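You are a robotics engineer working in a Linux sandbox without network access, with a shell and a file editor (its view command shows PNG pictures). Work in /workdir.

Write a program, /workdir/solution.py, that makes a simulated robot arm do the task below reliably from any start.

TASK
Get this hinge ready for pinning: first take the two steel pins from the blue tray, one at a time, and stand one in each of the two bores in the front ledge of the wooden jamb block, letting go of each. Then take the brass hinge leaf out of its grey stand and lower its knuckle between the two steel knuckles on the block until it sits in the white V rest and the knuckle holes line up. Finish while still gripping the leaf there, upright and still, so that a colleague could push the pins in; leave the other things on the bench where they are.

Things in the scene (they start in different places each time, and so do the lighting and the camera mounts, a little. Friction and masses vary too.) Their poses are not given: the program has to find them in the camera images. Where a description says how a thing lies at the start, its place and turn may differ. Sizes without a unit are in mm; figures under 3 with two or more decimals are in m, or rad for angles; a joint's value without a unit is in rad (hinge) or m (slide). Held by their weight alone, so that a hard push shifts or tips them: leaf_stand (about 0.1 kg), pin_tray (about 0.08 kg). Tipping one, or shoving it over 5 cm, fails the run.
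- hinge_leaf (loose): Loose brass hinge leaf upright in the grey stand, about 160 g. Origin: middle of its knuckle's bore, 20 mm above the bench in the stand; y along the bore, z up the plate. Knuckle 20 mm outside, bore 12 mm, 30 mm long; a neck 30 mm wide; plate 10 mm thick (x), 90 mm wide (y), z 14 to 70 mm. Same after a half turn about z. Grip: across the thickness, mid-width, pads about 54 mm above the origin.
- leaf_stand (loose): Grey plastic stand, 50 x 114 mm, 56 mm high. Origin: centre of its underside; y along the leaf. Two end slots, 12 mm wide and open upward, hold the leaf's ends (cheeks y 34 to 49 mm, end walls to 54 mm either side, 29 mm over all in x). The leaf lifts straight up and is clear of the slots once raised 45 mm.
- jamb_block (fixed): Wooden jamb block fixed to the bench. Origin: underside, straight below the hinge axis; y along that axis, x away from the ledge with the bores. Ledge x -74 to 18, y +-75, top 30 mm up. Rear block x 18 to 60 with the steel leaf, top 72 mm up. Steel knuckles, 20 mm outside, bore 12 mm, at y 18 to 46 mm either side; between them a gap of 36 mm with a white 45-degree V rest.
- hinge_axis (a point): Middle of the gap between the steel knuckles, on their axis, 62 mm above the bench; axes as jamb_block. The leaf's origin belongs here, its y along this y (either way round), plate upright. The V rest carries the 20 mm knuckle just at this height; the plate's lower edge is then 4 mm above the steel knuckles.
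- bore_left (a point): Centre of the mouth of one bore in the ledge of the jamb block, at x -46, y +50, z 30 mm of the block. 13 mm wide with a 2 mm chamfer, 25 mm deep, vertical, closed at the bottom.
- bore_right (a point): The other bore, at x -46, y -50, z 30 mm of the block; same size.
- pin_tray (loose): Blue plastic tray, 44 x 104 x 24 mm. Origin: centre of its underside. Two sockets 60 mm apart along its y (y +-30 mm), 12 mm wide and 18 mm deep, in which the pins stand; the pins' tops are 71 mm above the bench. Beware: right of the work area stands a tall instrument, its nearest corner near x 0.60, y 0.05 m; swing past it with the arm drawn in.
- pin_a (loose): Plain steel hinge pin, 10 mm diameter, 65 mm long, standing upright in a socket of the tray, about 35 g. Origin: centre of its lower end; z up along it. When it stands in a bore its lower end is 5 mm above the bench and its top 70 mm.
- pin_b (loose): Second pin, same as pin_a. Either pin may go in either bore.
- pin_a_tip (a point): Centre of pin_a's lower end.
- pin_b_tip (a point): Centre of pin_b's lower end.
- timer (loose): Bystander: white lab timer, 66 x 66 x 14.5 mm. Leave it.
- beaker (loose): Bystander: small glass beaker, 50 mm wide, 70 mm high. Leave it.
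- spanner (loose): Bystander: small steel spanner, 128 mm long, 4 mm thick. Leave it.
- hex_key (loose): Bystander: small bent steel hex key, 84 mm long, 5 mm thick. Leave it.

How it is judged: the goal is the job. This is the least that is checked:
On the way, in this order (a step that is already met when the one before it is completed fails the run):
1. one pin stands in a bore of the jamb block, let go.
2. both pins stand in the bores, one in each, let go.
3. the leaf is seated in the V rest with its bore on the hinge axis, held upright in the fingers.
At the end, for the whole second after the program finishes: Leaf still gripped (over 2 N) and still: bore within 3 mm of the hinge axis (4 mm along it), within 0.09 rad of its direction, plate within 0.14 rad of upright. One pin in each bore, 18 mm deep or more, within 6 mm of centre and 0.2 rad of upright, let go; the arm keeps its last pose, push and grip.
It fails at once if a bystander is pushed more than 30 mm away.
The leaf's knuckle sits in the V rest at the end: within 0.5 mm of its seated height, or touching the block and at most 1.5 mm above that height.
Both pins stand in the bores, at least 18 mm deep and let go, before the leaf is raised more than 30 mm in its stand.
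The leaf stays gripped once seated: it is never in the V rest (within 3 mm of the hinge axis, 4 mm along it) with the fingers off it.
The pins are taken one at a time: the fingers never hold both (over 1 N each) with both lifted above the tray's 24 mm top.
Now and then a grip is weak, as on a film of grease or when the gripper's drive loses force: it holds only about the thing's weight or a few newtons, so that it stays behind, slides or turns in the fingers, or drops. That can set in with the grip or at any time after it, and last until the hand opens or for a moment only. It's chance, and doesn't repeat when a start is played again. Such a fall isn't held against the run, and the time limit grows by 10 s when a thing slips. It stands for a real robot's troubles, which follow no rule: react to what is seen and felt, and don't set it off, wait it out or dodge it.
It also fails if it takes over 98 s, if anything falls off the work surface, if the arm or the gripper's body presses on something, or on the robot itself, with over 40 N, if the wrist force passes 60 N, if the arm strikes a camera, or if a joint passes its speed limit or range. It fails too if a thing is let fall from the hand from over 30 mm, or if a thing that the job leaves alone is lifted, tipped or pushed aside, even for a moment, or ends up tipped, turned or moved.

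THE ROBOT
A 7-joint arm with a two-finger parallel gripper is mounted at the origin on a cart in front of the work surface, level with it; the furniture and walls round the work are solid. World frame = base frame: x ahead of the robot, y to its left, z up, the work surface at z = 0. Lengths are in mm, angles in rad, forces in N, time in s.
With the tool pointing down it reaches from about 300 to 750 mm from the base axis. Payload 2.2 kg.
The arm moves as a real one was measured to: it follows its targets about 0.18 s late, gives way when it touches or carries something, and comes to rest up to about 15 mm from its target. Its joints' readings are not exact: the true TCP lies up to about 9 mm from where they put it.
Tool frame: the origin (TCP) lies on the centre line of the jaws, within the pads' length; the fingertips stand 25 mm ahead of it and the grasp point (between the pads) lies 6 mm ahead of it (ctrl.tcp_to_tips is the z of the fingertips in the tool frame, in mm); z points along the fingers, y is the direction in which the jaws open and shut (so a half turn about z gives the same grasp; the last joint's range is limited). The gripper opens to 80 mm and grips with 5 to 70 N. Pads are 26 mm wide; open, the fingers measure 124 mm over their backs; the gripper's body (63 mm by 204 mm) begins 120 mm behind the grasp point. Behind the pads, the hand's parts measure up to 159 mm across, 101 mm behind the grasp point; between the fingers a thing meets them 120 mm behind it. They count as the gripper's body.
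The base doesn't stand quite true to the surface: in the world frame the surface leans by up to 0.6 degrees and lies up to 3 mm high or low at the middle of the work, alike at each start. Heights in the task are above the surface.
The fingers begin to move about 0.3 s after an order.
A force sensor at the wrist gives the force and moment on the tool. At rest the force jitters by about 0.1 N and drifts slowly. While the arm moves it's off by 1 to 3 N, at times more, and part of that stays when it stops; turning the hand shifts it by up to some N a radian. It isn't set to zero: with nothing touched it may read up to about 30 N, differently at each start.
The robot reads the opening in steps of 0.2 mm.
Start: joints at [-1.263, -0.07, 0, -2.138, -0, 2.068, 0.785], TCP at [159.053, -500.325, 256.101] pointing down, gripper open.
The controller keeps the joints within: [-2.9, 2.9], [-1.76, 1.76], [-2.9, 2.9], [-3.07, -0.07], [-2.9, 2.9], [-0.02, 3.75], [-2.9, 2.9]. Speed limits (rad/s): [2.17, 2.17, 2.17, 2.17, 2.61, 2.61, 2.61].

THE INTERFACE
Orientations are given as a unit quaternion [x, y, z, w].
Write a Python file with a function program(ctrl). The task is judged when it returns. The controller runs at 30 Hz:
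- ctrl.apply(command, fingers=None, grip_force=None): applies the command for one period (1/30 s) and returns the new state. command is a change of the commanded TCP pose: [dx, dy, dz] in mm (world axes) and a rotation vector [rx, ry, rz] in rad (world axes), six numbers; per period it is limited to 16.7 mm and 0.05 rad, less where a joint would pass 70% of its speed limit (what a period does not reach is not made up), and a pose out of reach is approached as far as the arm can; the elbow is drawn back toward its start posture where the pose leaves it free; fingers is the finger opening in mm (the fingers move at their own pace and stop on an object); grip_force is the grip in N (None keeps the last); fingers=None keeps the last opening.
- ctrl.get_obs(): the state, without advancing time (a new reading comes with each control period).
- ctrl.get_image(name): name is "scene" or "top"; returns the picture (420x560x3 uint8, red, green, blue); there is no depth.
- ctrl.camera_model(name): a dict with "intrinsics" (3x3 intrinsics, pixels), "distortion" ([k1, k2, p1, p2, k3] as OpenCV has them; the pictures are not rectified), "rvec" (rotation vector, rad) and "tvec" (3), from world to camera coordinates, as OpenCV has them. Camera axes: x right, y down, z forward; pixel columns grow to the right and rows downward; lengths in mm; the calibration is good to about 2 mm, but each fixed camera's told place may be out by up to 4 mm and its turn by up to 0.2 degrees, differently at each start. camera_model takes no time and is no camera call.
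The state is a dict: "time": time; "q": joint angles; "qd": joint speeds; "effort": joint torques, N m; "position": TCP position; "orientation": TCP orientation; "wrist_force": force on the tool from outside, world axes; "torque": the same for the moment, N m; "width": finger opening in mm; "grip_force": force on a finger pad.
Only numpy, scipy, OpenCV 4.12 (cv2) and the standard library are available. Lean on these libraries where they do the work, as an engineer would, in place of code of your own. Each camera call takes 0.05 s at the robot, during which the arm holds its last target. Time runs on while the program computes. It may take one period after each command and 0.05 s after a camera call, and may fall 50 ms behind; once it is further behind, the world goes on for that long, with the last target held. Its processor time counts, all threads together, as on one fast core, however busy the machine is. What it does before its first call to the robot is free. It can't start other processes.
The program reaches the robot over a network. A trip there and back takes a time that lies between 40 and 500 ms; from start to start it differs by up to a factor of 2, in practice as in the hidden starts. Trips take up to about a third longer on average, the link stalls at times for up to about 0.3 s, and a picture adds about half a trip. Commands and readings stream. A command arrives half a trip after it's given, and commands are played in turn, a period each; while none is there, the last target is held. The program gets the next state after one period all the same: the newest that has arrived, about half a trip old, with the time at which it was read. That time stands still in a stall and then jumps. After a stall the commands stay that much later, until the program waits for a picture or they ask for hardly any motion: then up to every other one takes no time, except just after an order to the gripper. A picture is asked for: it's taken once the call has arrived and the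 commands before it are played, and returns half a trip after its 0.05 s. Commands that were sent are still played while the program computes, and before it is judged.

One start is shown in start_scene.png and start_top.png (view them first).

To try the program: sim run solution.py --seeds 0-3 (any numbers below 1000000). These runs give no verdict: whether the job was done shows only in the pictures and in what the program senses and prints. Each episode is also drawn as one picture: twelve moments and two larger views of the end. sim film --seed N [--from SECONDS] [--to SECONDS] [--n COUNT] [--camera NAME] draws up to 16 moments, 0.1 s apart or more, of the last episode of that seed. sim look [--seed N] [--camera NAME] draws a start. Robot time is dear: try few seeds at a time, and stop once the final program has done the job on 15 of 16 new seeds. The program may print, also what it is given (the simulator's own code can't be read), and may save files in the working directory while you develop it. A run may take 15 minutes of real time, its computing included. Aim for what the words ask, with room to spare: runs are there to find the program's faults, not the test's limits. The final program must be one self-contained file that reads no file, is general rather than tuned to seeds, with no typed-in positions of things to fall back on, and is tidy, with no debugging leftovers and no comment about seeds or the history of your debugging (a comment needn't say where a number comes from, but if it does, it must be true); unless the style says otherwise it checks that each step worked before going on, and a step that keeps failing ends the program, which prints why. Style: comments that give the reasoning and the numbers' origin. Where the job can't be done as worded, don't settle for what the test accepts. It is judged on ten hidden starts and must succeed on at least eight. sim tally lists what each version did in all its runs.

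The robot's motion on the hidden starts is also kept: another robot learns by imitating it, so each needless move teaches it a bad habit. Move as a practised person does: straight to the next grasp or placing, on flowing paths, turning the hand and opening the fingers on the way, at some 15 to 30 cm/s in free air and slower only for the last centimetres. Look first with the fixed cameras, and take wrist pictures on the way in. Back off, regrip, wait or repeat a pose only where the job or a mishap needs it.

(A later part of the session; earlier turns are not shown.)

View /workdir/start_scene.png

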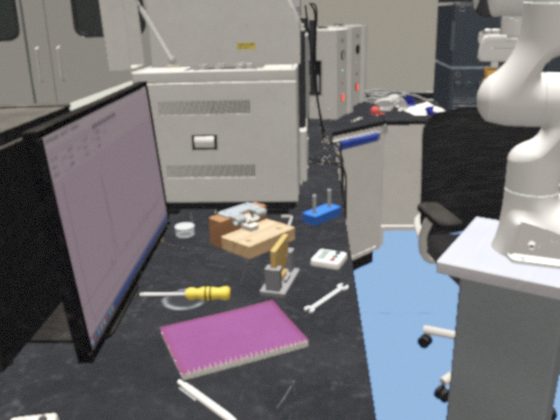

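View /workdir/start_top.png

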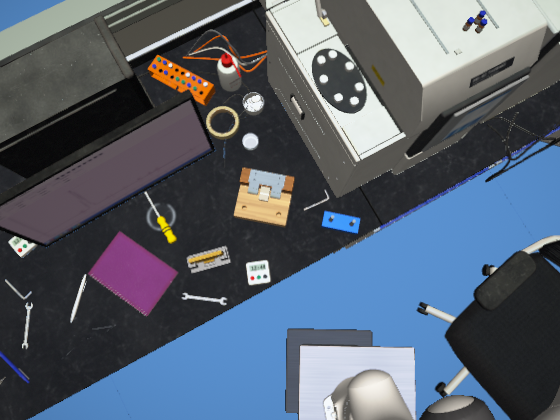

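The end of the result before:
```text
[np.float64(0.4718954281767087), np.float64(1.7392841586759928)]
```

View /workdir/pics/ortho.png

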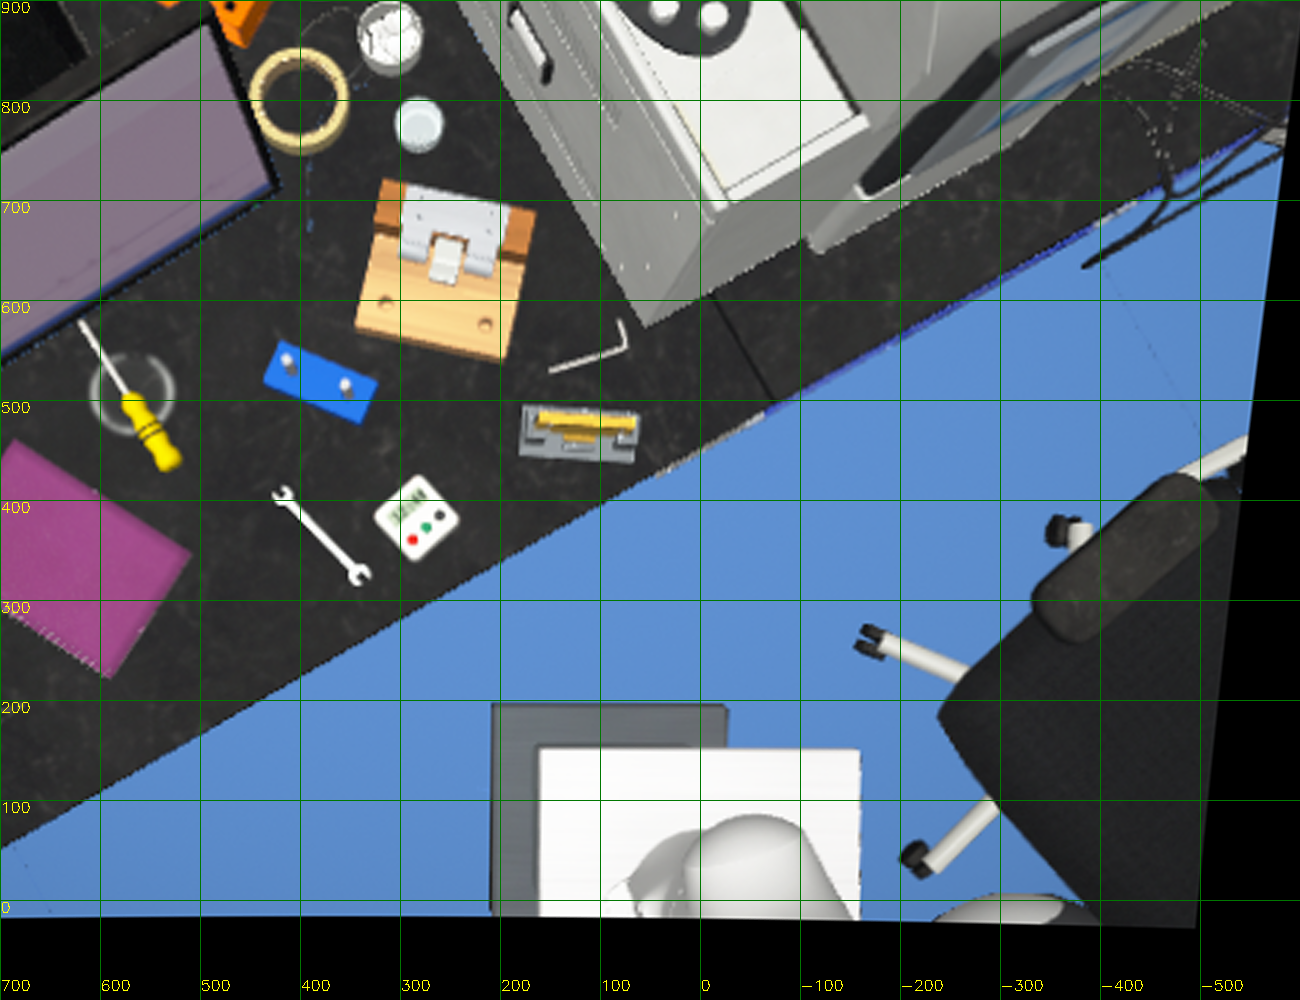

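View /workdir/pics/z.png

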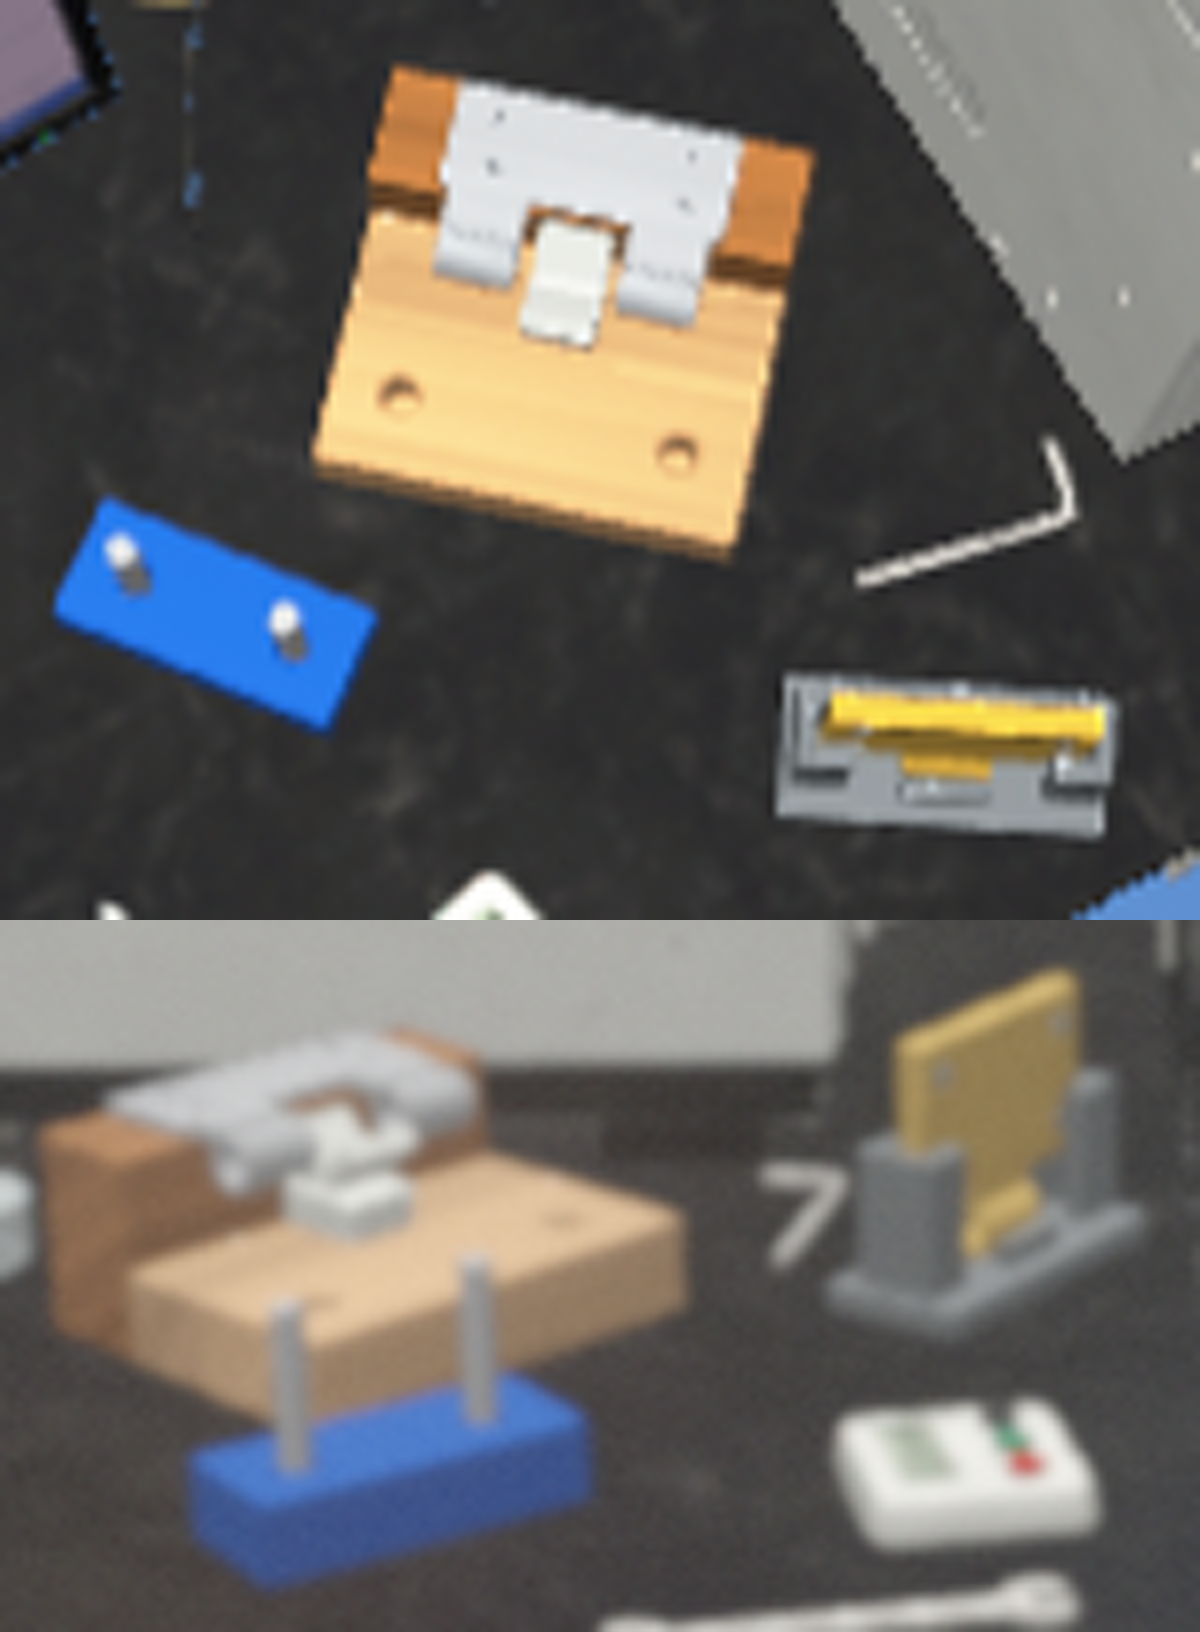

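```bash
cd /workdir; cat > dev/probe2.py <<'E'
import numpy as np, cv2, pickle, time, os
from scipy.spatial.transform import Rotation as Rot
def down(y): return Rot.from_euler('z',y)*Rot.from_euler('x',np.pi)
def program(ctrl):
    o=ctrl.get_obs(); d={'shots':[],'log':[]}
    for n in ("scene","top"):
        d[n+'_m']=ctrl.camera_model(n); d[n]=[ctrl.get_image(n)]
    S=dict(p=o['position'].copy(),R=Rot.from_quat(o['orientation']),yaw=-1.263)
    def step(p,yaw,f=None):
        R=down(yaw)
        o=ctrl.apply(np.r_[p-S['p'],(R*S['R'].inv()).as_rotvec()],fingers=f)
        S.update(p=p,R=R,yaw=yaw); d['log'].append((p,yaw,o)); return o
    def go(p,yaw,T,f=None,polar=False,wait=30):
        p0,y0=S['p'],S['yaw'];p=np.array(p,float);n=int(T*30)
        for i in range(1,n+1):
            t=i/n;s=t**3*(10-15*t+6*t*t)
            q=p0+(p-p0)*s
            if polar:
                a=np.arctan2(p0[1],p0[0])*(1-s)+np.arctan2(p[1],p[0])*s;r=np.hypot(*p0[:2])*(1-s)+np.hypot(*p[:2])*s-70*np.sin(np.pi*s)
                q[:2]=r*np.cos(a),r*np.sin(a)
            step(q,y0+(yaw-y0)*s,f)
        for i in range(wait): o=step(p,yaw,f)
        ims={n:ctrl.get_image(n) for n in('scene','top')}
        o=ctrl.get_obs()
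        d['shots'].append((ims,o)); print(p,yaw,(o['position']-p).round(1),(Rot.from_quat(o['orientation'])*S['R'].inv()).as_rotvec().round(3),o['wrist_force'].round(1),o['width'])
    go([430,250,150],0,4,polar=True)
    go([520,330,130],0,1.2,f=36)
    go([560,230,130],0,1.2,f=10)
    go([560,230,130],.6,1.2,f=36)
    go([560,230,130],1.57,1.5,f=36)
    go([460,140,140],1.57,1.5,f=80)
    go([460,300,140],2.1,1.5,f=10)
    go([463,300,140],2.1,.3)
    go([466,300,140],2.1,.3)
    go([463,300,140],2.1,.3)
    go([460,300,140],2.1,.3)
    pickle.dump(d,open('data/m0.pkl','wb'))
E
sim run dev/probe2.py --seeds 0; cat > dev/v3.py <<'E'
import pickle,numpy as np,cv2
d=pickle.load(open('data/m0.pkl','rb'))
for n,(x0,y0,w,h) in dict(scene=(180,50,200,220),top=(170,110,200,220)).items():
  T=[]
  for ims,o in d['shots'][:8]:
    m=d[n+'_m'];uv=cv2.projectPoints(o['position'][None],m['rvec'],m['tvec'],m['intrinsics'],m['distortion'])[0].ravel()
    im=cv2.resize(ims[n][y0:y0+h,x0:x0+w,::-1],None,fx=2.5,fy=2.5,interpolation=cv2.INTER_CUBIC)
    cv2.circle(im,tuple(((uv-(x0,y0)+.5)*2.5).astype(int).tolist()),2,(0,0,255),-1);T.append(im)
  cv2.imwrite('pics/m_%s.png'%n,np.vstack([np.hstack(T[i:i+4]) for i in (0,4)]))
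E
python3 dev/v3.py; ls pics
```

View /workdir/pics/m_scene.png

View /workdir/pics/m_top.png

```text
seed 0: ran (30.41 s)
  peaks (forces smoothed over 0.04 s; joint_speed as a share of its limit): {'wrist_N': 0.89, 'joint_speed': 0.44}
  printed:
    [430. 250. 150.] 0 [-7.5 -4.2  1.4] [0.004 0.01  0.007] [  5.7  14.1 -24.8] 80.541
    [520. 330. 130.] 0 [-3.2 -4.5 -0.4] [-0.    -0.007  0.01 ] [  6.1  14.2 -25. ] 36.081
    [560. 230. 130.] 0 [ 5.2 -0.5 -2.4] [-0.016 -0.008 -0.018] [  6.   13.9 -25.2] 9.918
    [560. 230. 130.] 0.6 [ 4.4  1.6 -2.2] [-0.01  -0.006 -0.021] [  5.8  13.5 -25. ] 36.081
    [560. 230. 130.] 1.57 [ 4.   3.  -1.6] [ 0.001 -0.002 -0.025] [  6.6  12.4 -24.9] 36.081
    [460. 140. 140.] 1.57 [ 4.5  0.7 -1.7] [-0.026  0.008 -0.016] [  6.7  12.2 -25. ] 80.028
    [460. 300. 140.] 2.1 [-3.3 -3.1  0.6] [-0.001 -0.015 -0.024] [  7.2  12.6 -25.1] 9.918
    [463. 300. 140.] 2.1 [-3.  -3.9  0.8] [-0.004 -0.017 -0.022] [  7.2  12.2 -24.8] 9.918
    [466. 300. 140.] 2.1 [-2.8 -4.3  0.8] [-0.006 -0.019 -0.021] [  7.2  11.9 -25.1] 9.918
    [463. 300. 140.] 2.1 [-0.7 -3.4  0.7] [-0.008 -0.019 -0.018] [  7.1  11.8 -24.9] 9.918
    [460. 300. 140.] 2.1 [ 1.4 -2.5  0.6] [-0.009 -0.018 -0.015] [  7.   11.6 -24.8] 9.918
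seed 0 drawn, picture: /workdir/pics/film_17_0.png
1 run
all_scene.png
all_top.png
film_17_0.png
look_1.png
look_2.png
m_scene.png
m_top.png
ortho.png
z.png
```

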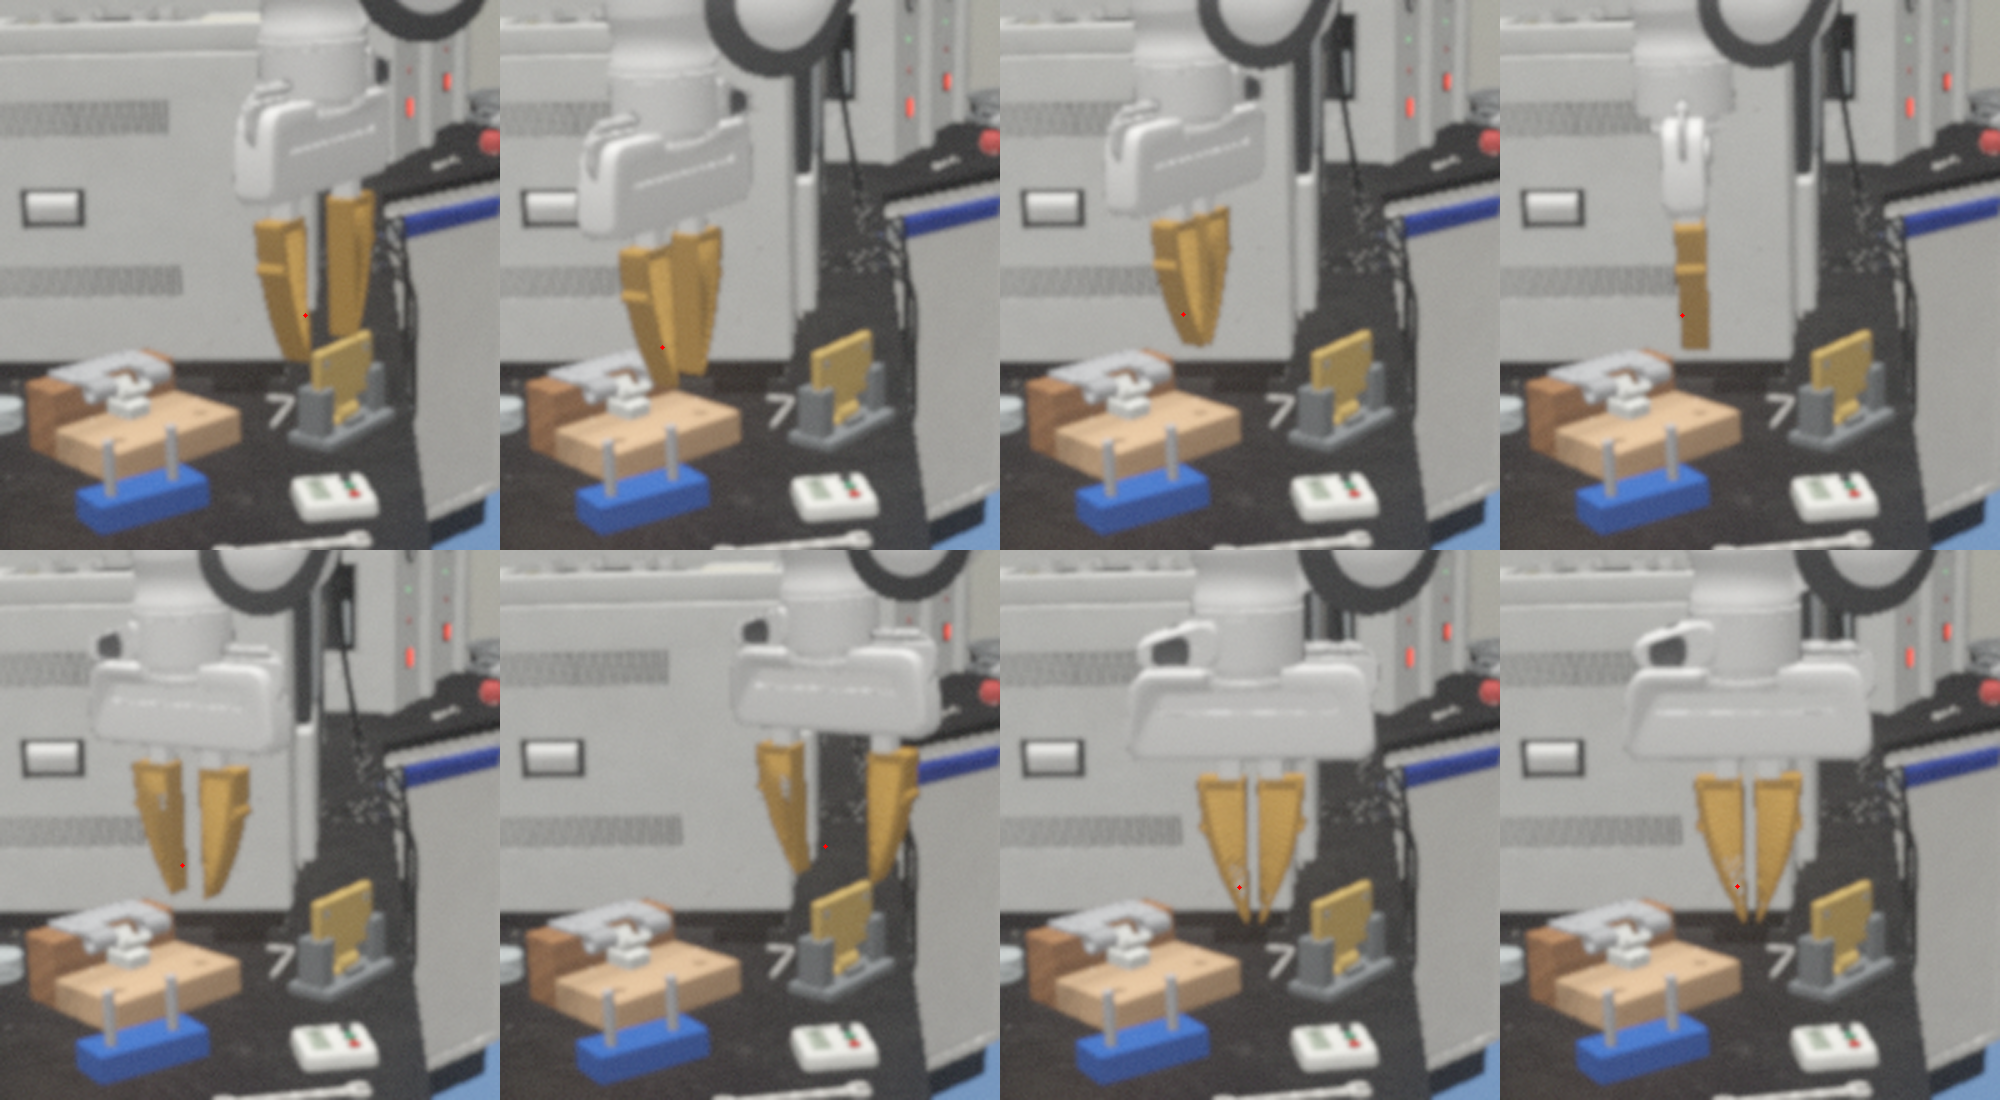

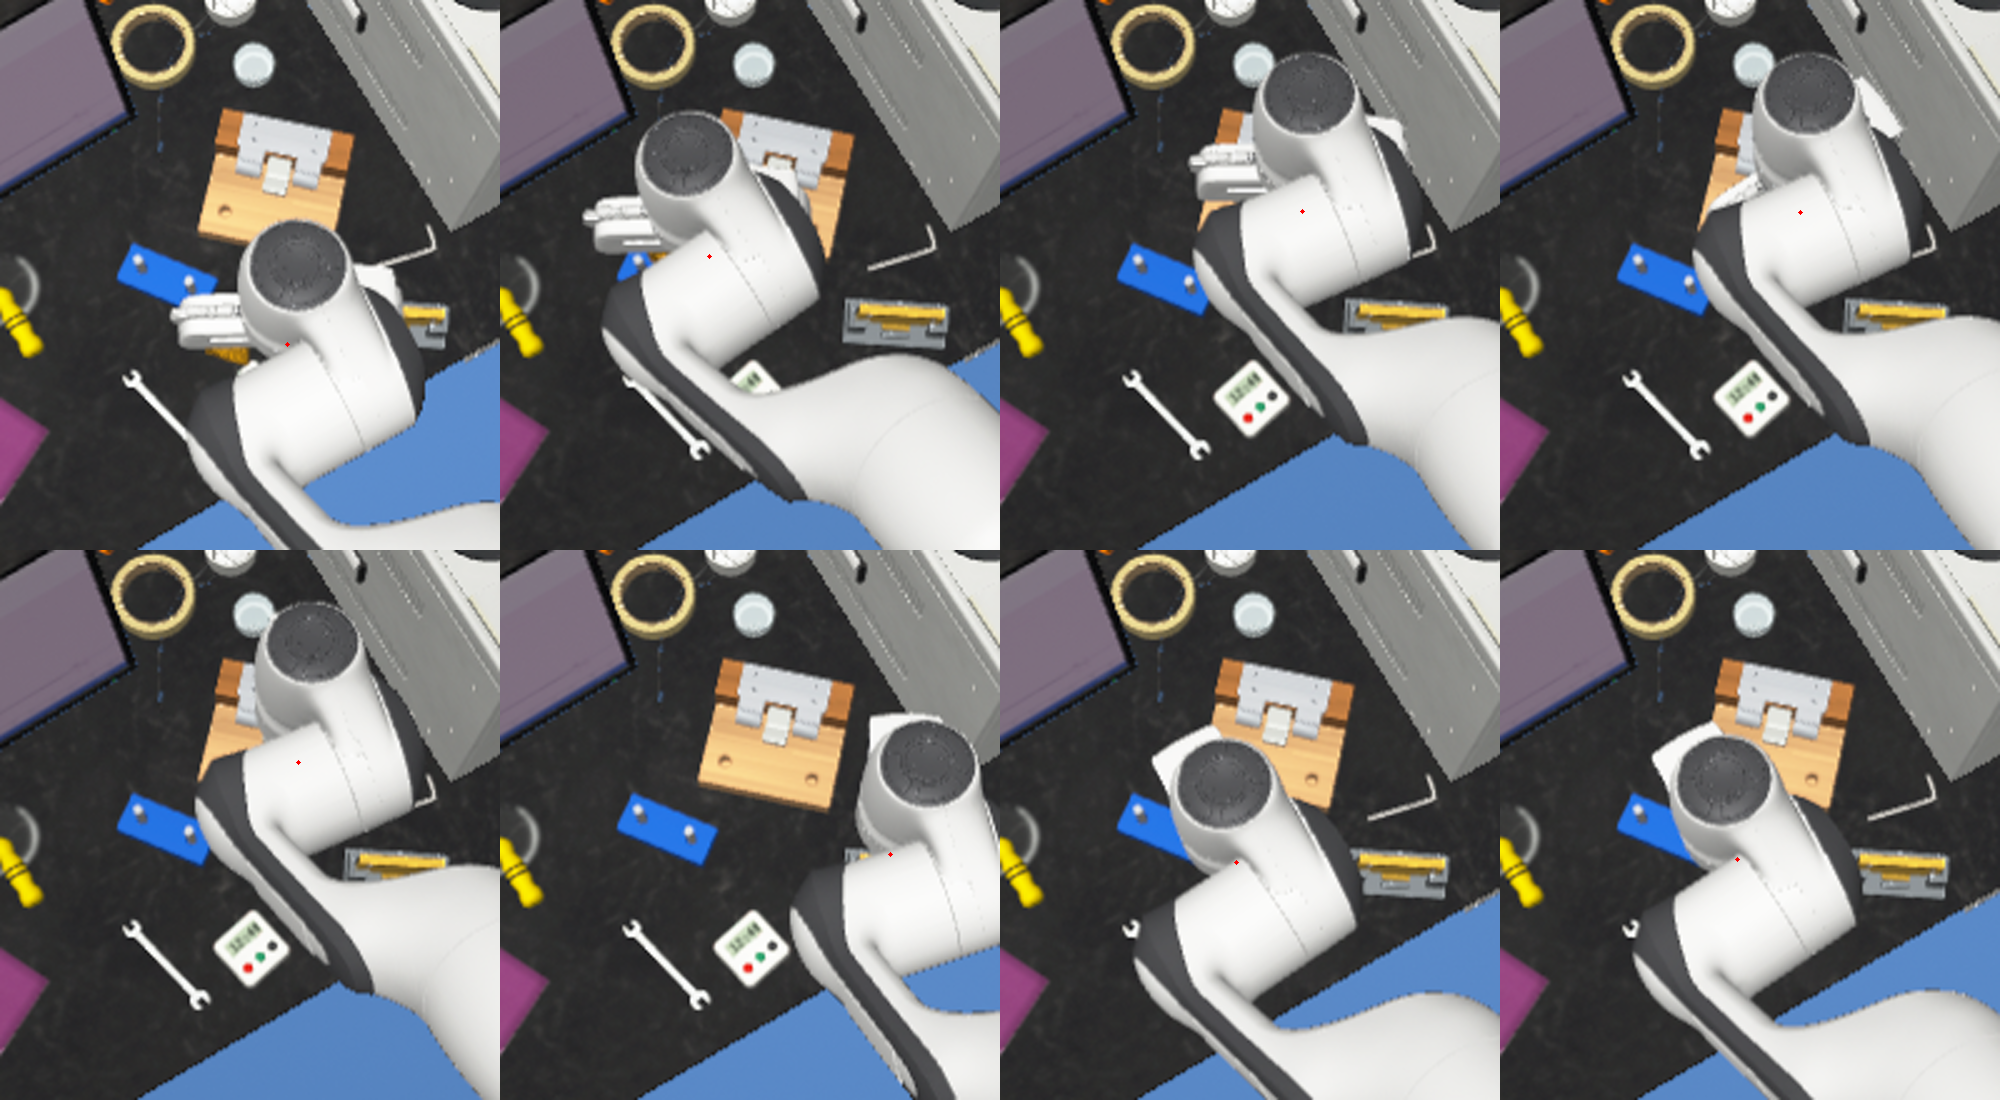

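```bash
cd /workdir; python3 -c "import matplotlib" ; cat > dev/kin.py <<'E'
import numpy as np,cv2
from scipy.spatial.transform import Rotation as Rot
DH=[(0,333,0),(0,0,-1),(0,316,1),(82.5,0,1),(-82.5,384,-1),(0,0,1),(88,0,1)]
def frames(q):
    T=np.eye(4);F=[]
    for (a,d,al),t in zip(DH,q):
        ca,sa=(1,0) if al==0 else (0,al);c,s=np.cos(t),np.sin(t)
        T=T@np.array([[c,-s,0,a],[s*ca,c*ca,-sa,-d*sa],[s*sa,c*sa,ca,d*ca],[0,0,0,1]]);F.append(T)
    return F
def plot(series,fn,W=1800,H=170,t=None):
    ims=[]
    cols=[(0,0,220),(0,150,0),(220,0,0),(0,150,200),(200,0,200),(150,150,0),(0,0,0)]
    for name,Y in series:
        Y=np.array(Y,float).reshape(len(Y),-1);im=np.full((H,W,3),255,'u1');lo,hi=np.nanmin(Y),np.nanmax(Y);hi+=1e-9
        tt=np.arange(len(Y))/30 if t is None else np.array(t)
        X=(tt-tt[0])/(tt[-1]-tt[0])*(W-1)
        for s in range(int(tt[0])+1,int(tt[-1])+1):
            x=int((s-tt[0])/(tt[-1]-tt[0])*(W-1));cv2.line(im,(x,0),(x,H),(225,)*3);cv2.putText(im,str(s),(x,H-3),0,.35,(90,)*3)
        y0=int(H-6-(0-lo)/(hi-lo)*(H-12));cv2.line(im,(0,y0),(W,y0),(180,)*3)
        for k in range(Y.shape[1]):
            cv2.polylines(im,[(np.c_[X,H-6-(np.nan_to_num(Y[:,k])-lo)/(hi-lo)*(H-12)]*16).astype('i4')],False,cols[k%7],1,cv2.LINE_AA,4)
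        cv2.putText(im,'%s [%.3f %.3f]'%(name,lo,hi),(5,14),0,.5,(0,0,0));im[-1]=0;ims.append(im)
    cv2.imwrite(fn,np.vstack(ims))
E
cat > dev/a1.py <<'E'
import pickle,sys;sys.path.insert(0,'dev')
from kin import *
d=pickle.load(open('data/m0.pkl','rb'));L=d['log']
for p,y,o in L[::150]:
    T=frames(o['q'])[-1];print((T[:3,:3].T@(o['position']-T[:3,3])).round(2),(Rot.from_matrix(T[:3,:3]).inv()*Rot.from_quat(o['orientation'])).as_rotvec().round(4),o['q'].round(3))
P=np.array([l[0] for l in L]);g=lambda k:np.array([l[2][k] for l in L])
er=[(Rot.from_quat(o['orientation'])*(Rot.from_euler('z',y)*Rot.from_euler('x',np.pi)).inv()).as_rotvec() for p,y,o in L]
plot([('err',np.clip(g('position')-P,-15,15)),('rot',np.clip(er,-.04,.04)),('qd',np.clip(g('qd'),-.05,.05)),('F',g('wrist_force')-g('wrist_force')[0]),('M',g('torque')),('w',g('width')),('dt',np.diff(g('time'))),('eff',g('effort')[:,[0,2,4,5,6]])],'pics/p.png')
E
python3 dev/a1.py
```

View /workdir/pics/p.png

View /workdir/pics/film_17_0.png

```text
[ -0.   -0.  287.3] [ 0.    -0.    -0.785] [-1.263 -0.071  0.    -2.138 -0.     2.068  0.785]
[ -0.   -0.  287.3] [ 0.    -0.    -0.785] [ 0.173 -0.034  0.35  -2.385  0.028  2.346  1.281]
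[ -0.   -0.  287.3] [ 0.    -0.    -0.785] [ 0.345  0.324  0.049 -1.968 -0.044  2.293  1.112]
[  0.   -0.  287.3] [ 0.     0.    -0.785] [ 0.299  0.235  0.07  -2.091 -0.044  2.308 -0.37 ]
[  0.   -0.  287.3] [ 0.     0.    -0.785] [ 0.492  0.13   0.086 -2.212 -0.031  2.354 -0.693]
Traceback (most recent call last):
  File "<string>", line 1, in <module>
    import matplotlib
ModuleNotFoundError: No module named 'matplotlib'
```

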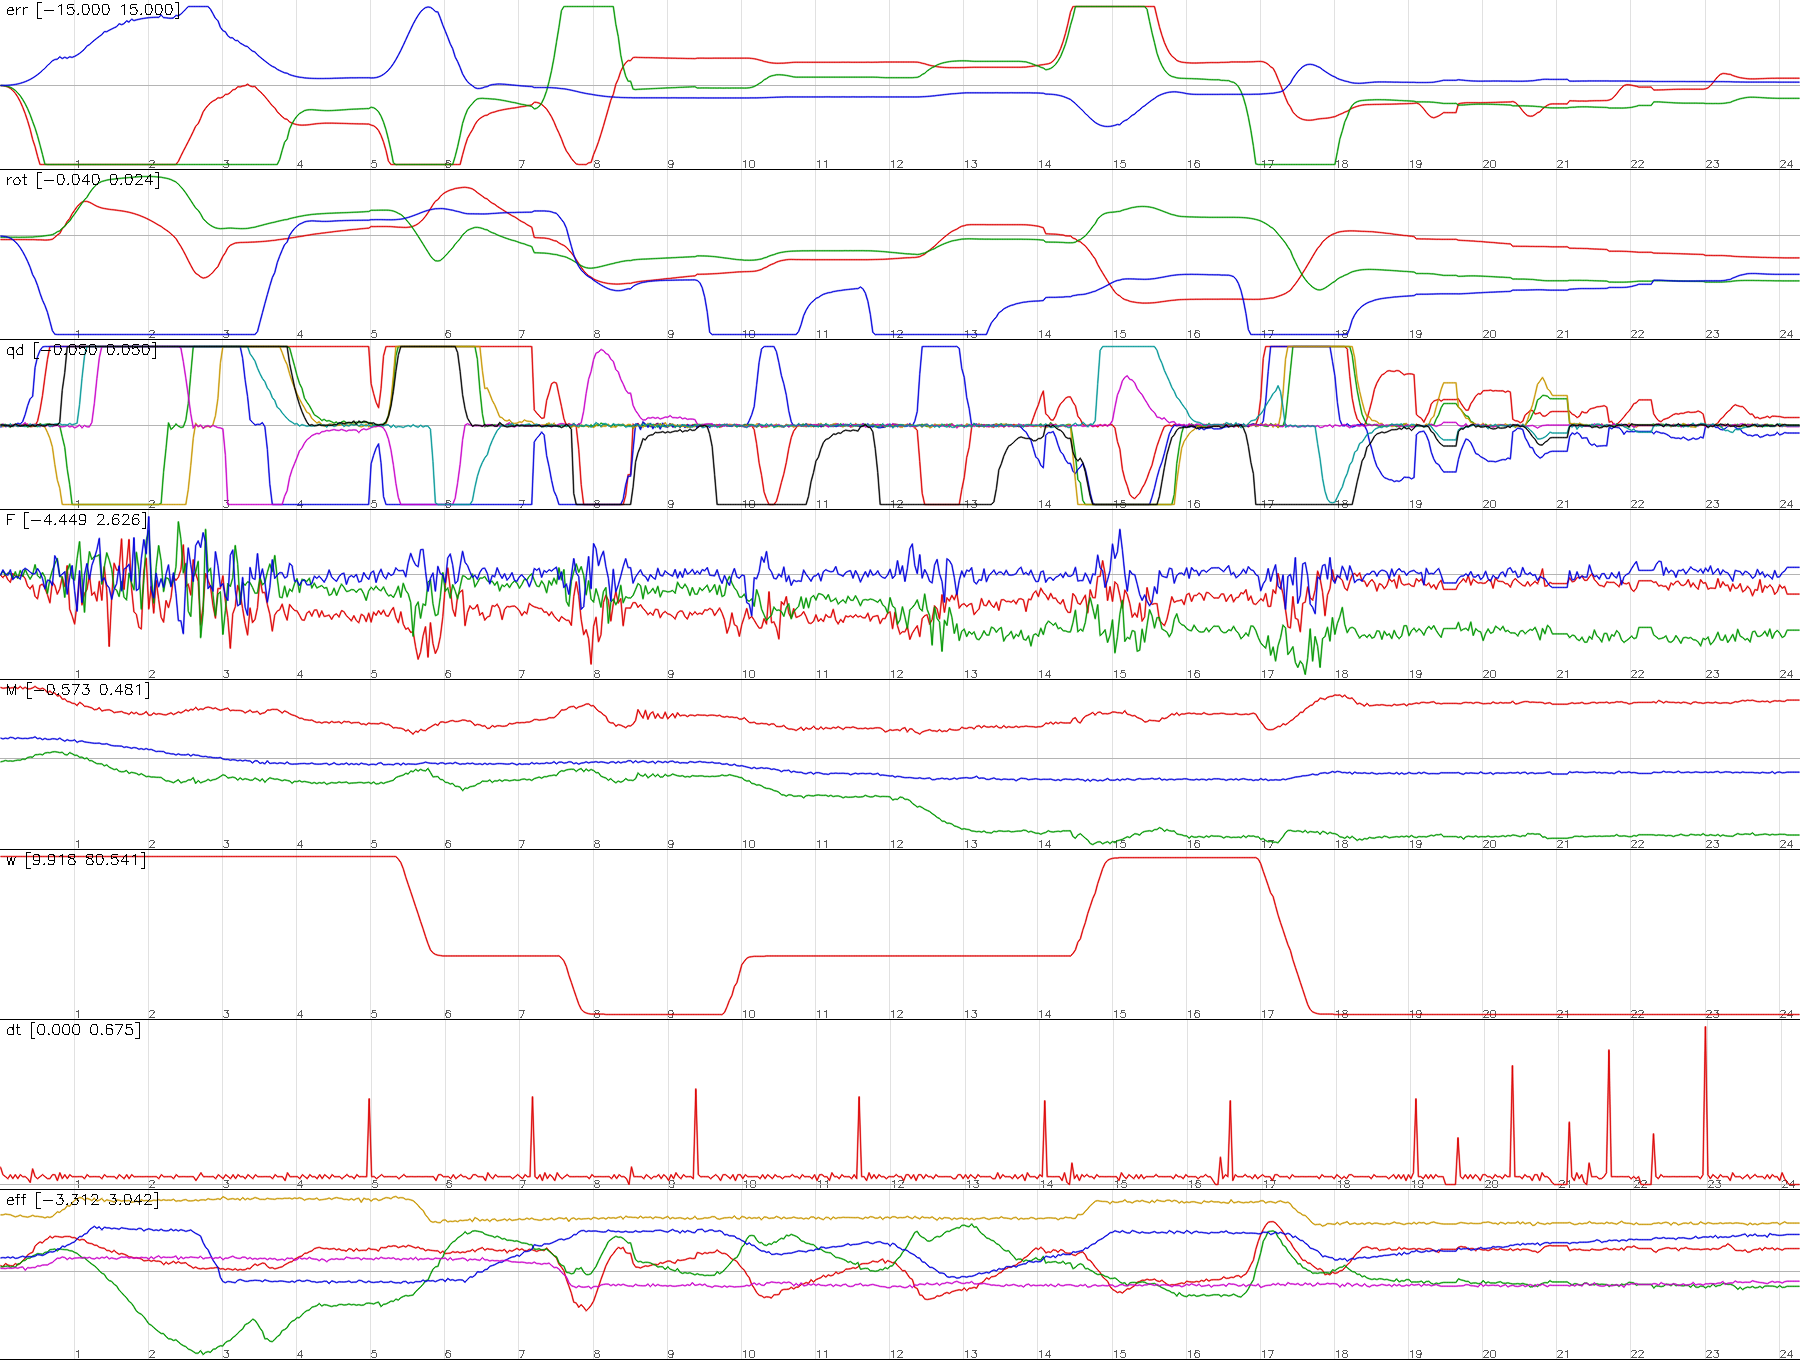

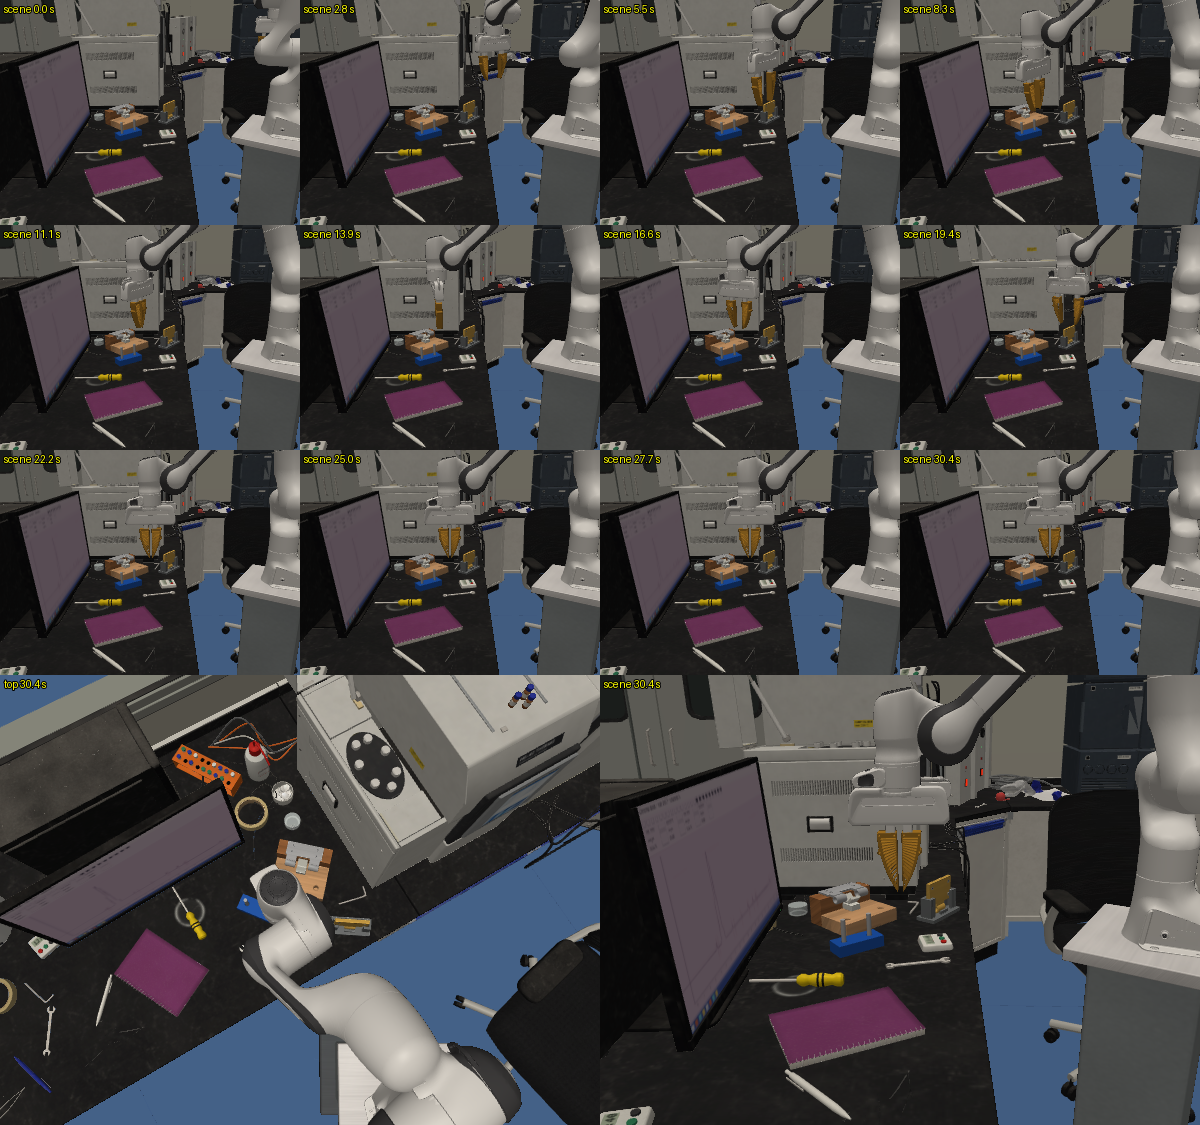

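```bash
cd /workdir; cat >> dev/kin.py <<'E'
def fkj(q,L=287.3):
    F=frames(q);T=F[-1];p=T[:3,3]+L*T[:3,2];R=T[:3,:3]@Rot.from_euler('z',-np.pi/4).as_matrix()
    Z=np.array([f[:3,2] for f in F]);O=np.array([f[:3,3] for f in F])
    return p,R,np.vstack([np.cross(Z,p-O).T/1000,Z.T]),F
Q0=np.array([-1.263,-0.07,0,-2.138,0,2.068,0.785])
def ik(q,p,R,k):
    for it in range(3):
        pp,RR,J,_=fkj(q);e=np.r_[(p-pp)/1000,Rot.from_matrix(R@RR.T).as_rotvec()];Ji=np.linalg.pinv(J)
        q=q+Ji@e+(it==0)*k*(np.eye(7)-Ji@J)@(Q0-q)
    return q
def down(y): return (Rot.from_euler('z',y)*Rot.from_euler('x',np.pi)).as_matrix()
def gravreg(q):
    F=frames(q);Y=np.zeros((7,28))
    for i in range(7):
        z,o=F[i][:3,2],F[i][:3,3]/1000;u=np.cross([0,0,9.81],z)
        for j in range(i,7):
            Y[i,4*j]=u@(F[j][:3,3]/1000-o);Y[i,4*j+1:4*j+4]=u@F[j][:3,:3]
    return Y
E
cat > dev/a2.py <<'E'
import pickle,sys;sys.path.insert(0,'dev')
from kin import *
d=pickle.load(open('data/m0.pkl','rb'));L=d['log']
g=lambda k:np.array([l[2][k] for l in L]);q=g('q');qd=g('qd');tau=g('effort')
for k in(.01,.02,.03,.04,.05,.1):
    qc=Q0.copy();C=[]
    for p,y,o in L: qc=ik(qc,p,down(y),k);C.append(qc)
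    C=np.array(C);e=C[:-7]-q[7:];print(k,e.std(0).round(4))
    if k==.02: plot([('e%d'%i,np.c_[np.clip(e[:,i],-.05,.05),np.clip(qd[7:,i]*.1,-.05,.05)]) for i in range(7)]+[('q3',np.c_[C[:,2],q[:,2]])],'pics/p.png')
E
python3 dev/a2.py
```

View /workdir/pics/p.png

```text
0.01 [0.2721 0.0665 0.2716 0.0347 0.1503 0.0314 0.0925]
0.02 [0.2743 0.0667 0.2742 0.0348 0.1465 0.0309 0.0904]
0.03 [0.2773 0.0675 0.2776 0.0348 0.1461 0.031  0.0901]
0.04 [0.2793 0.068  0.2798 0.0348 0.1461 0.031  0.09  ]
0.05 [0.2806 0.0683 0.2813 0.0348 0.146  0.0311 0.0899]
0.1 [0.2836 0.0689 0.2847 0.0348 0.1459 0.0312 0.0896]
```

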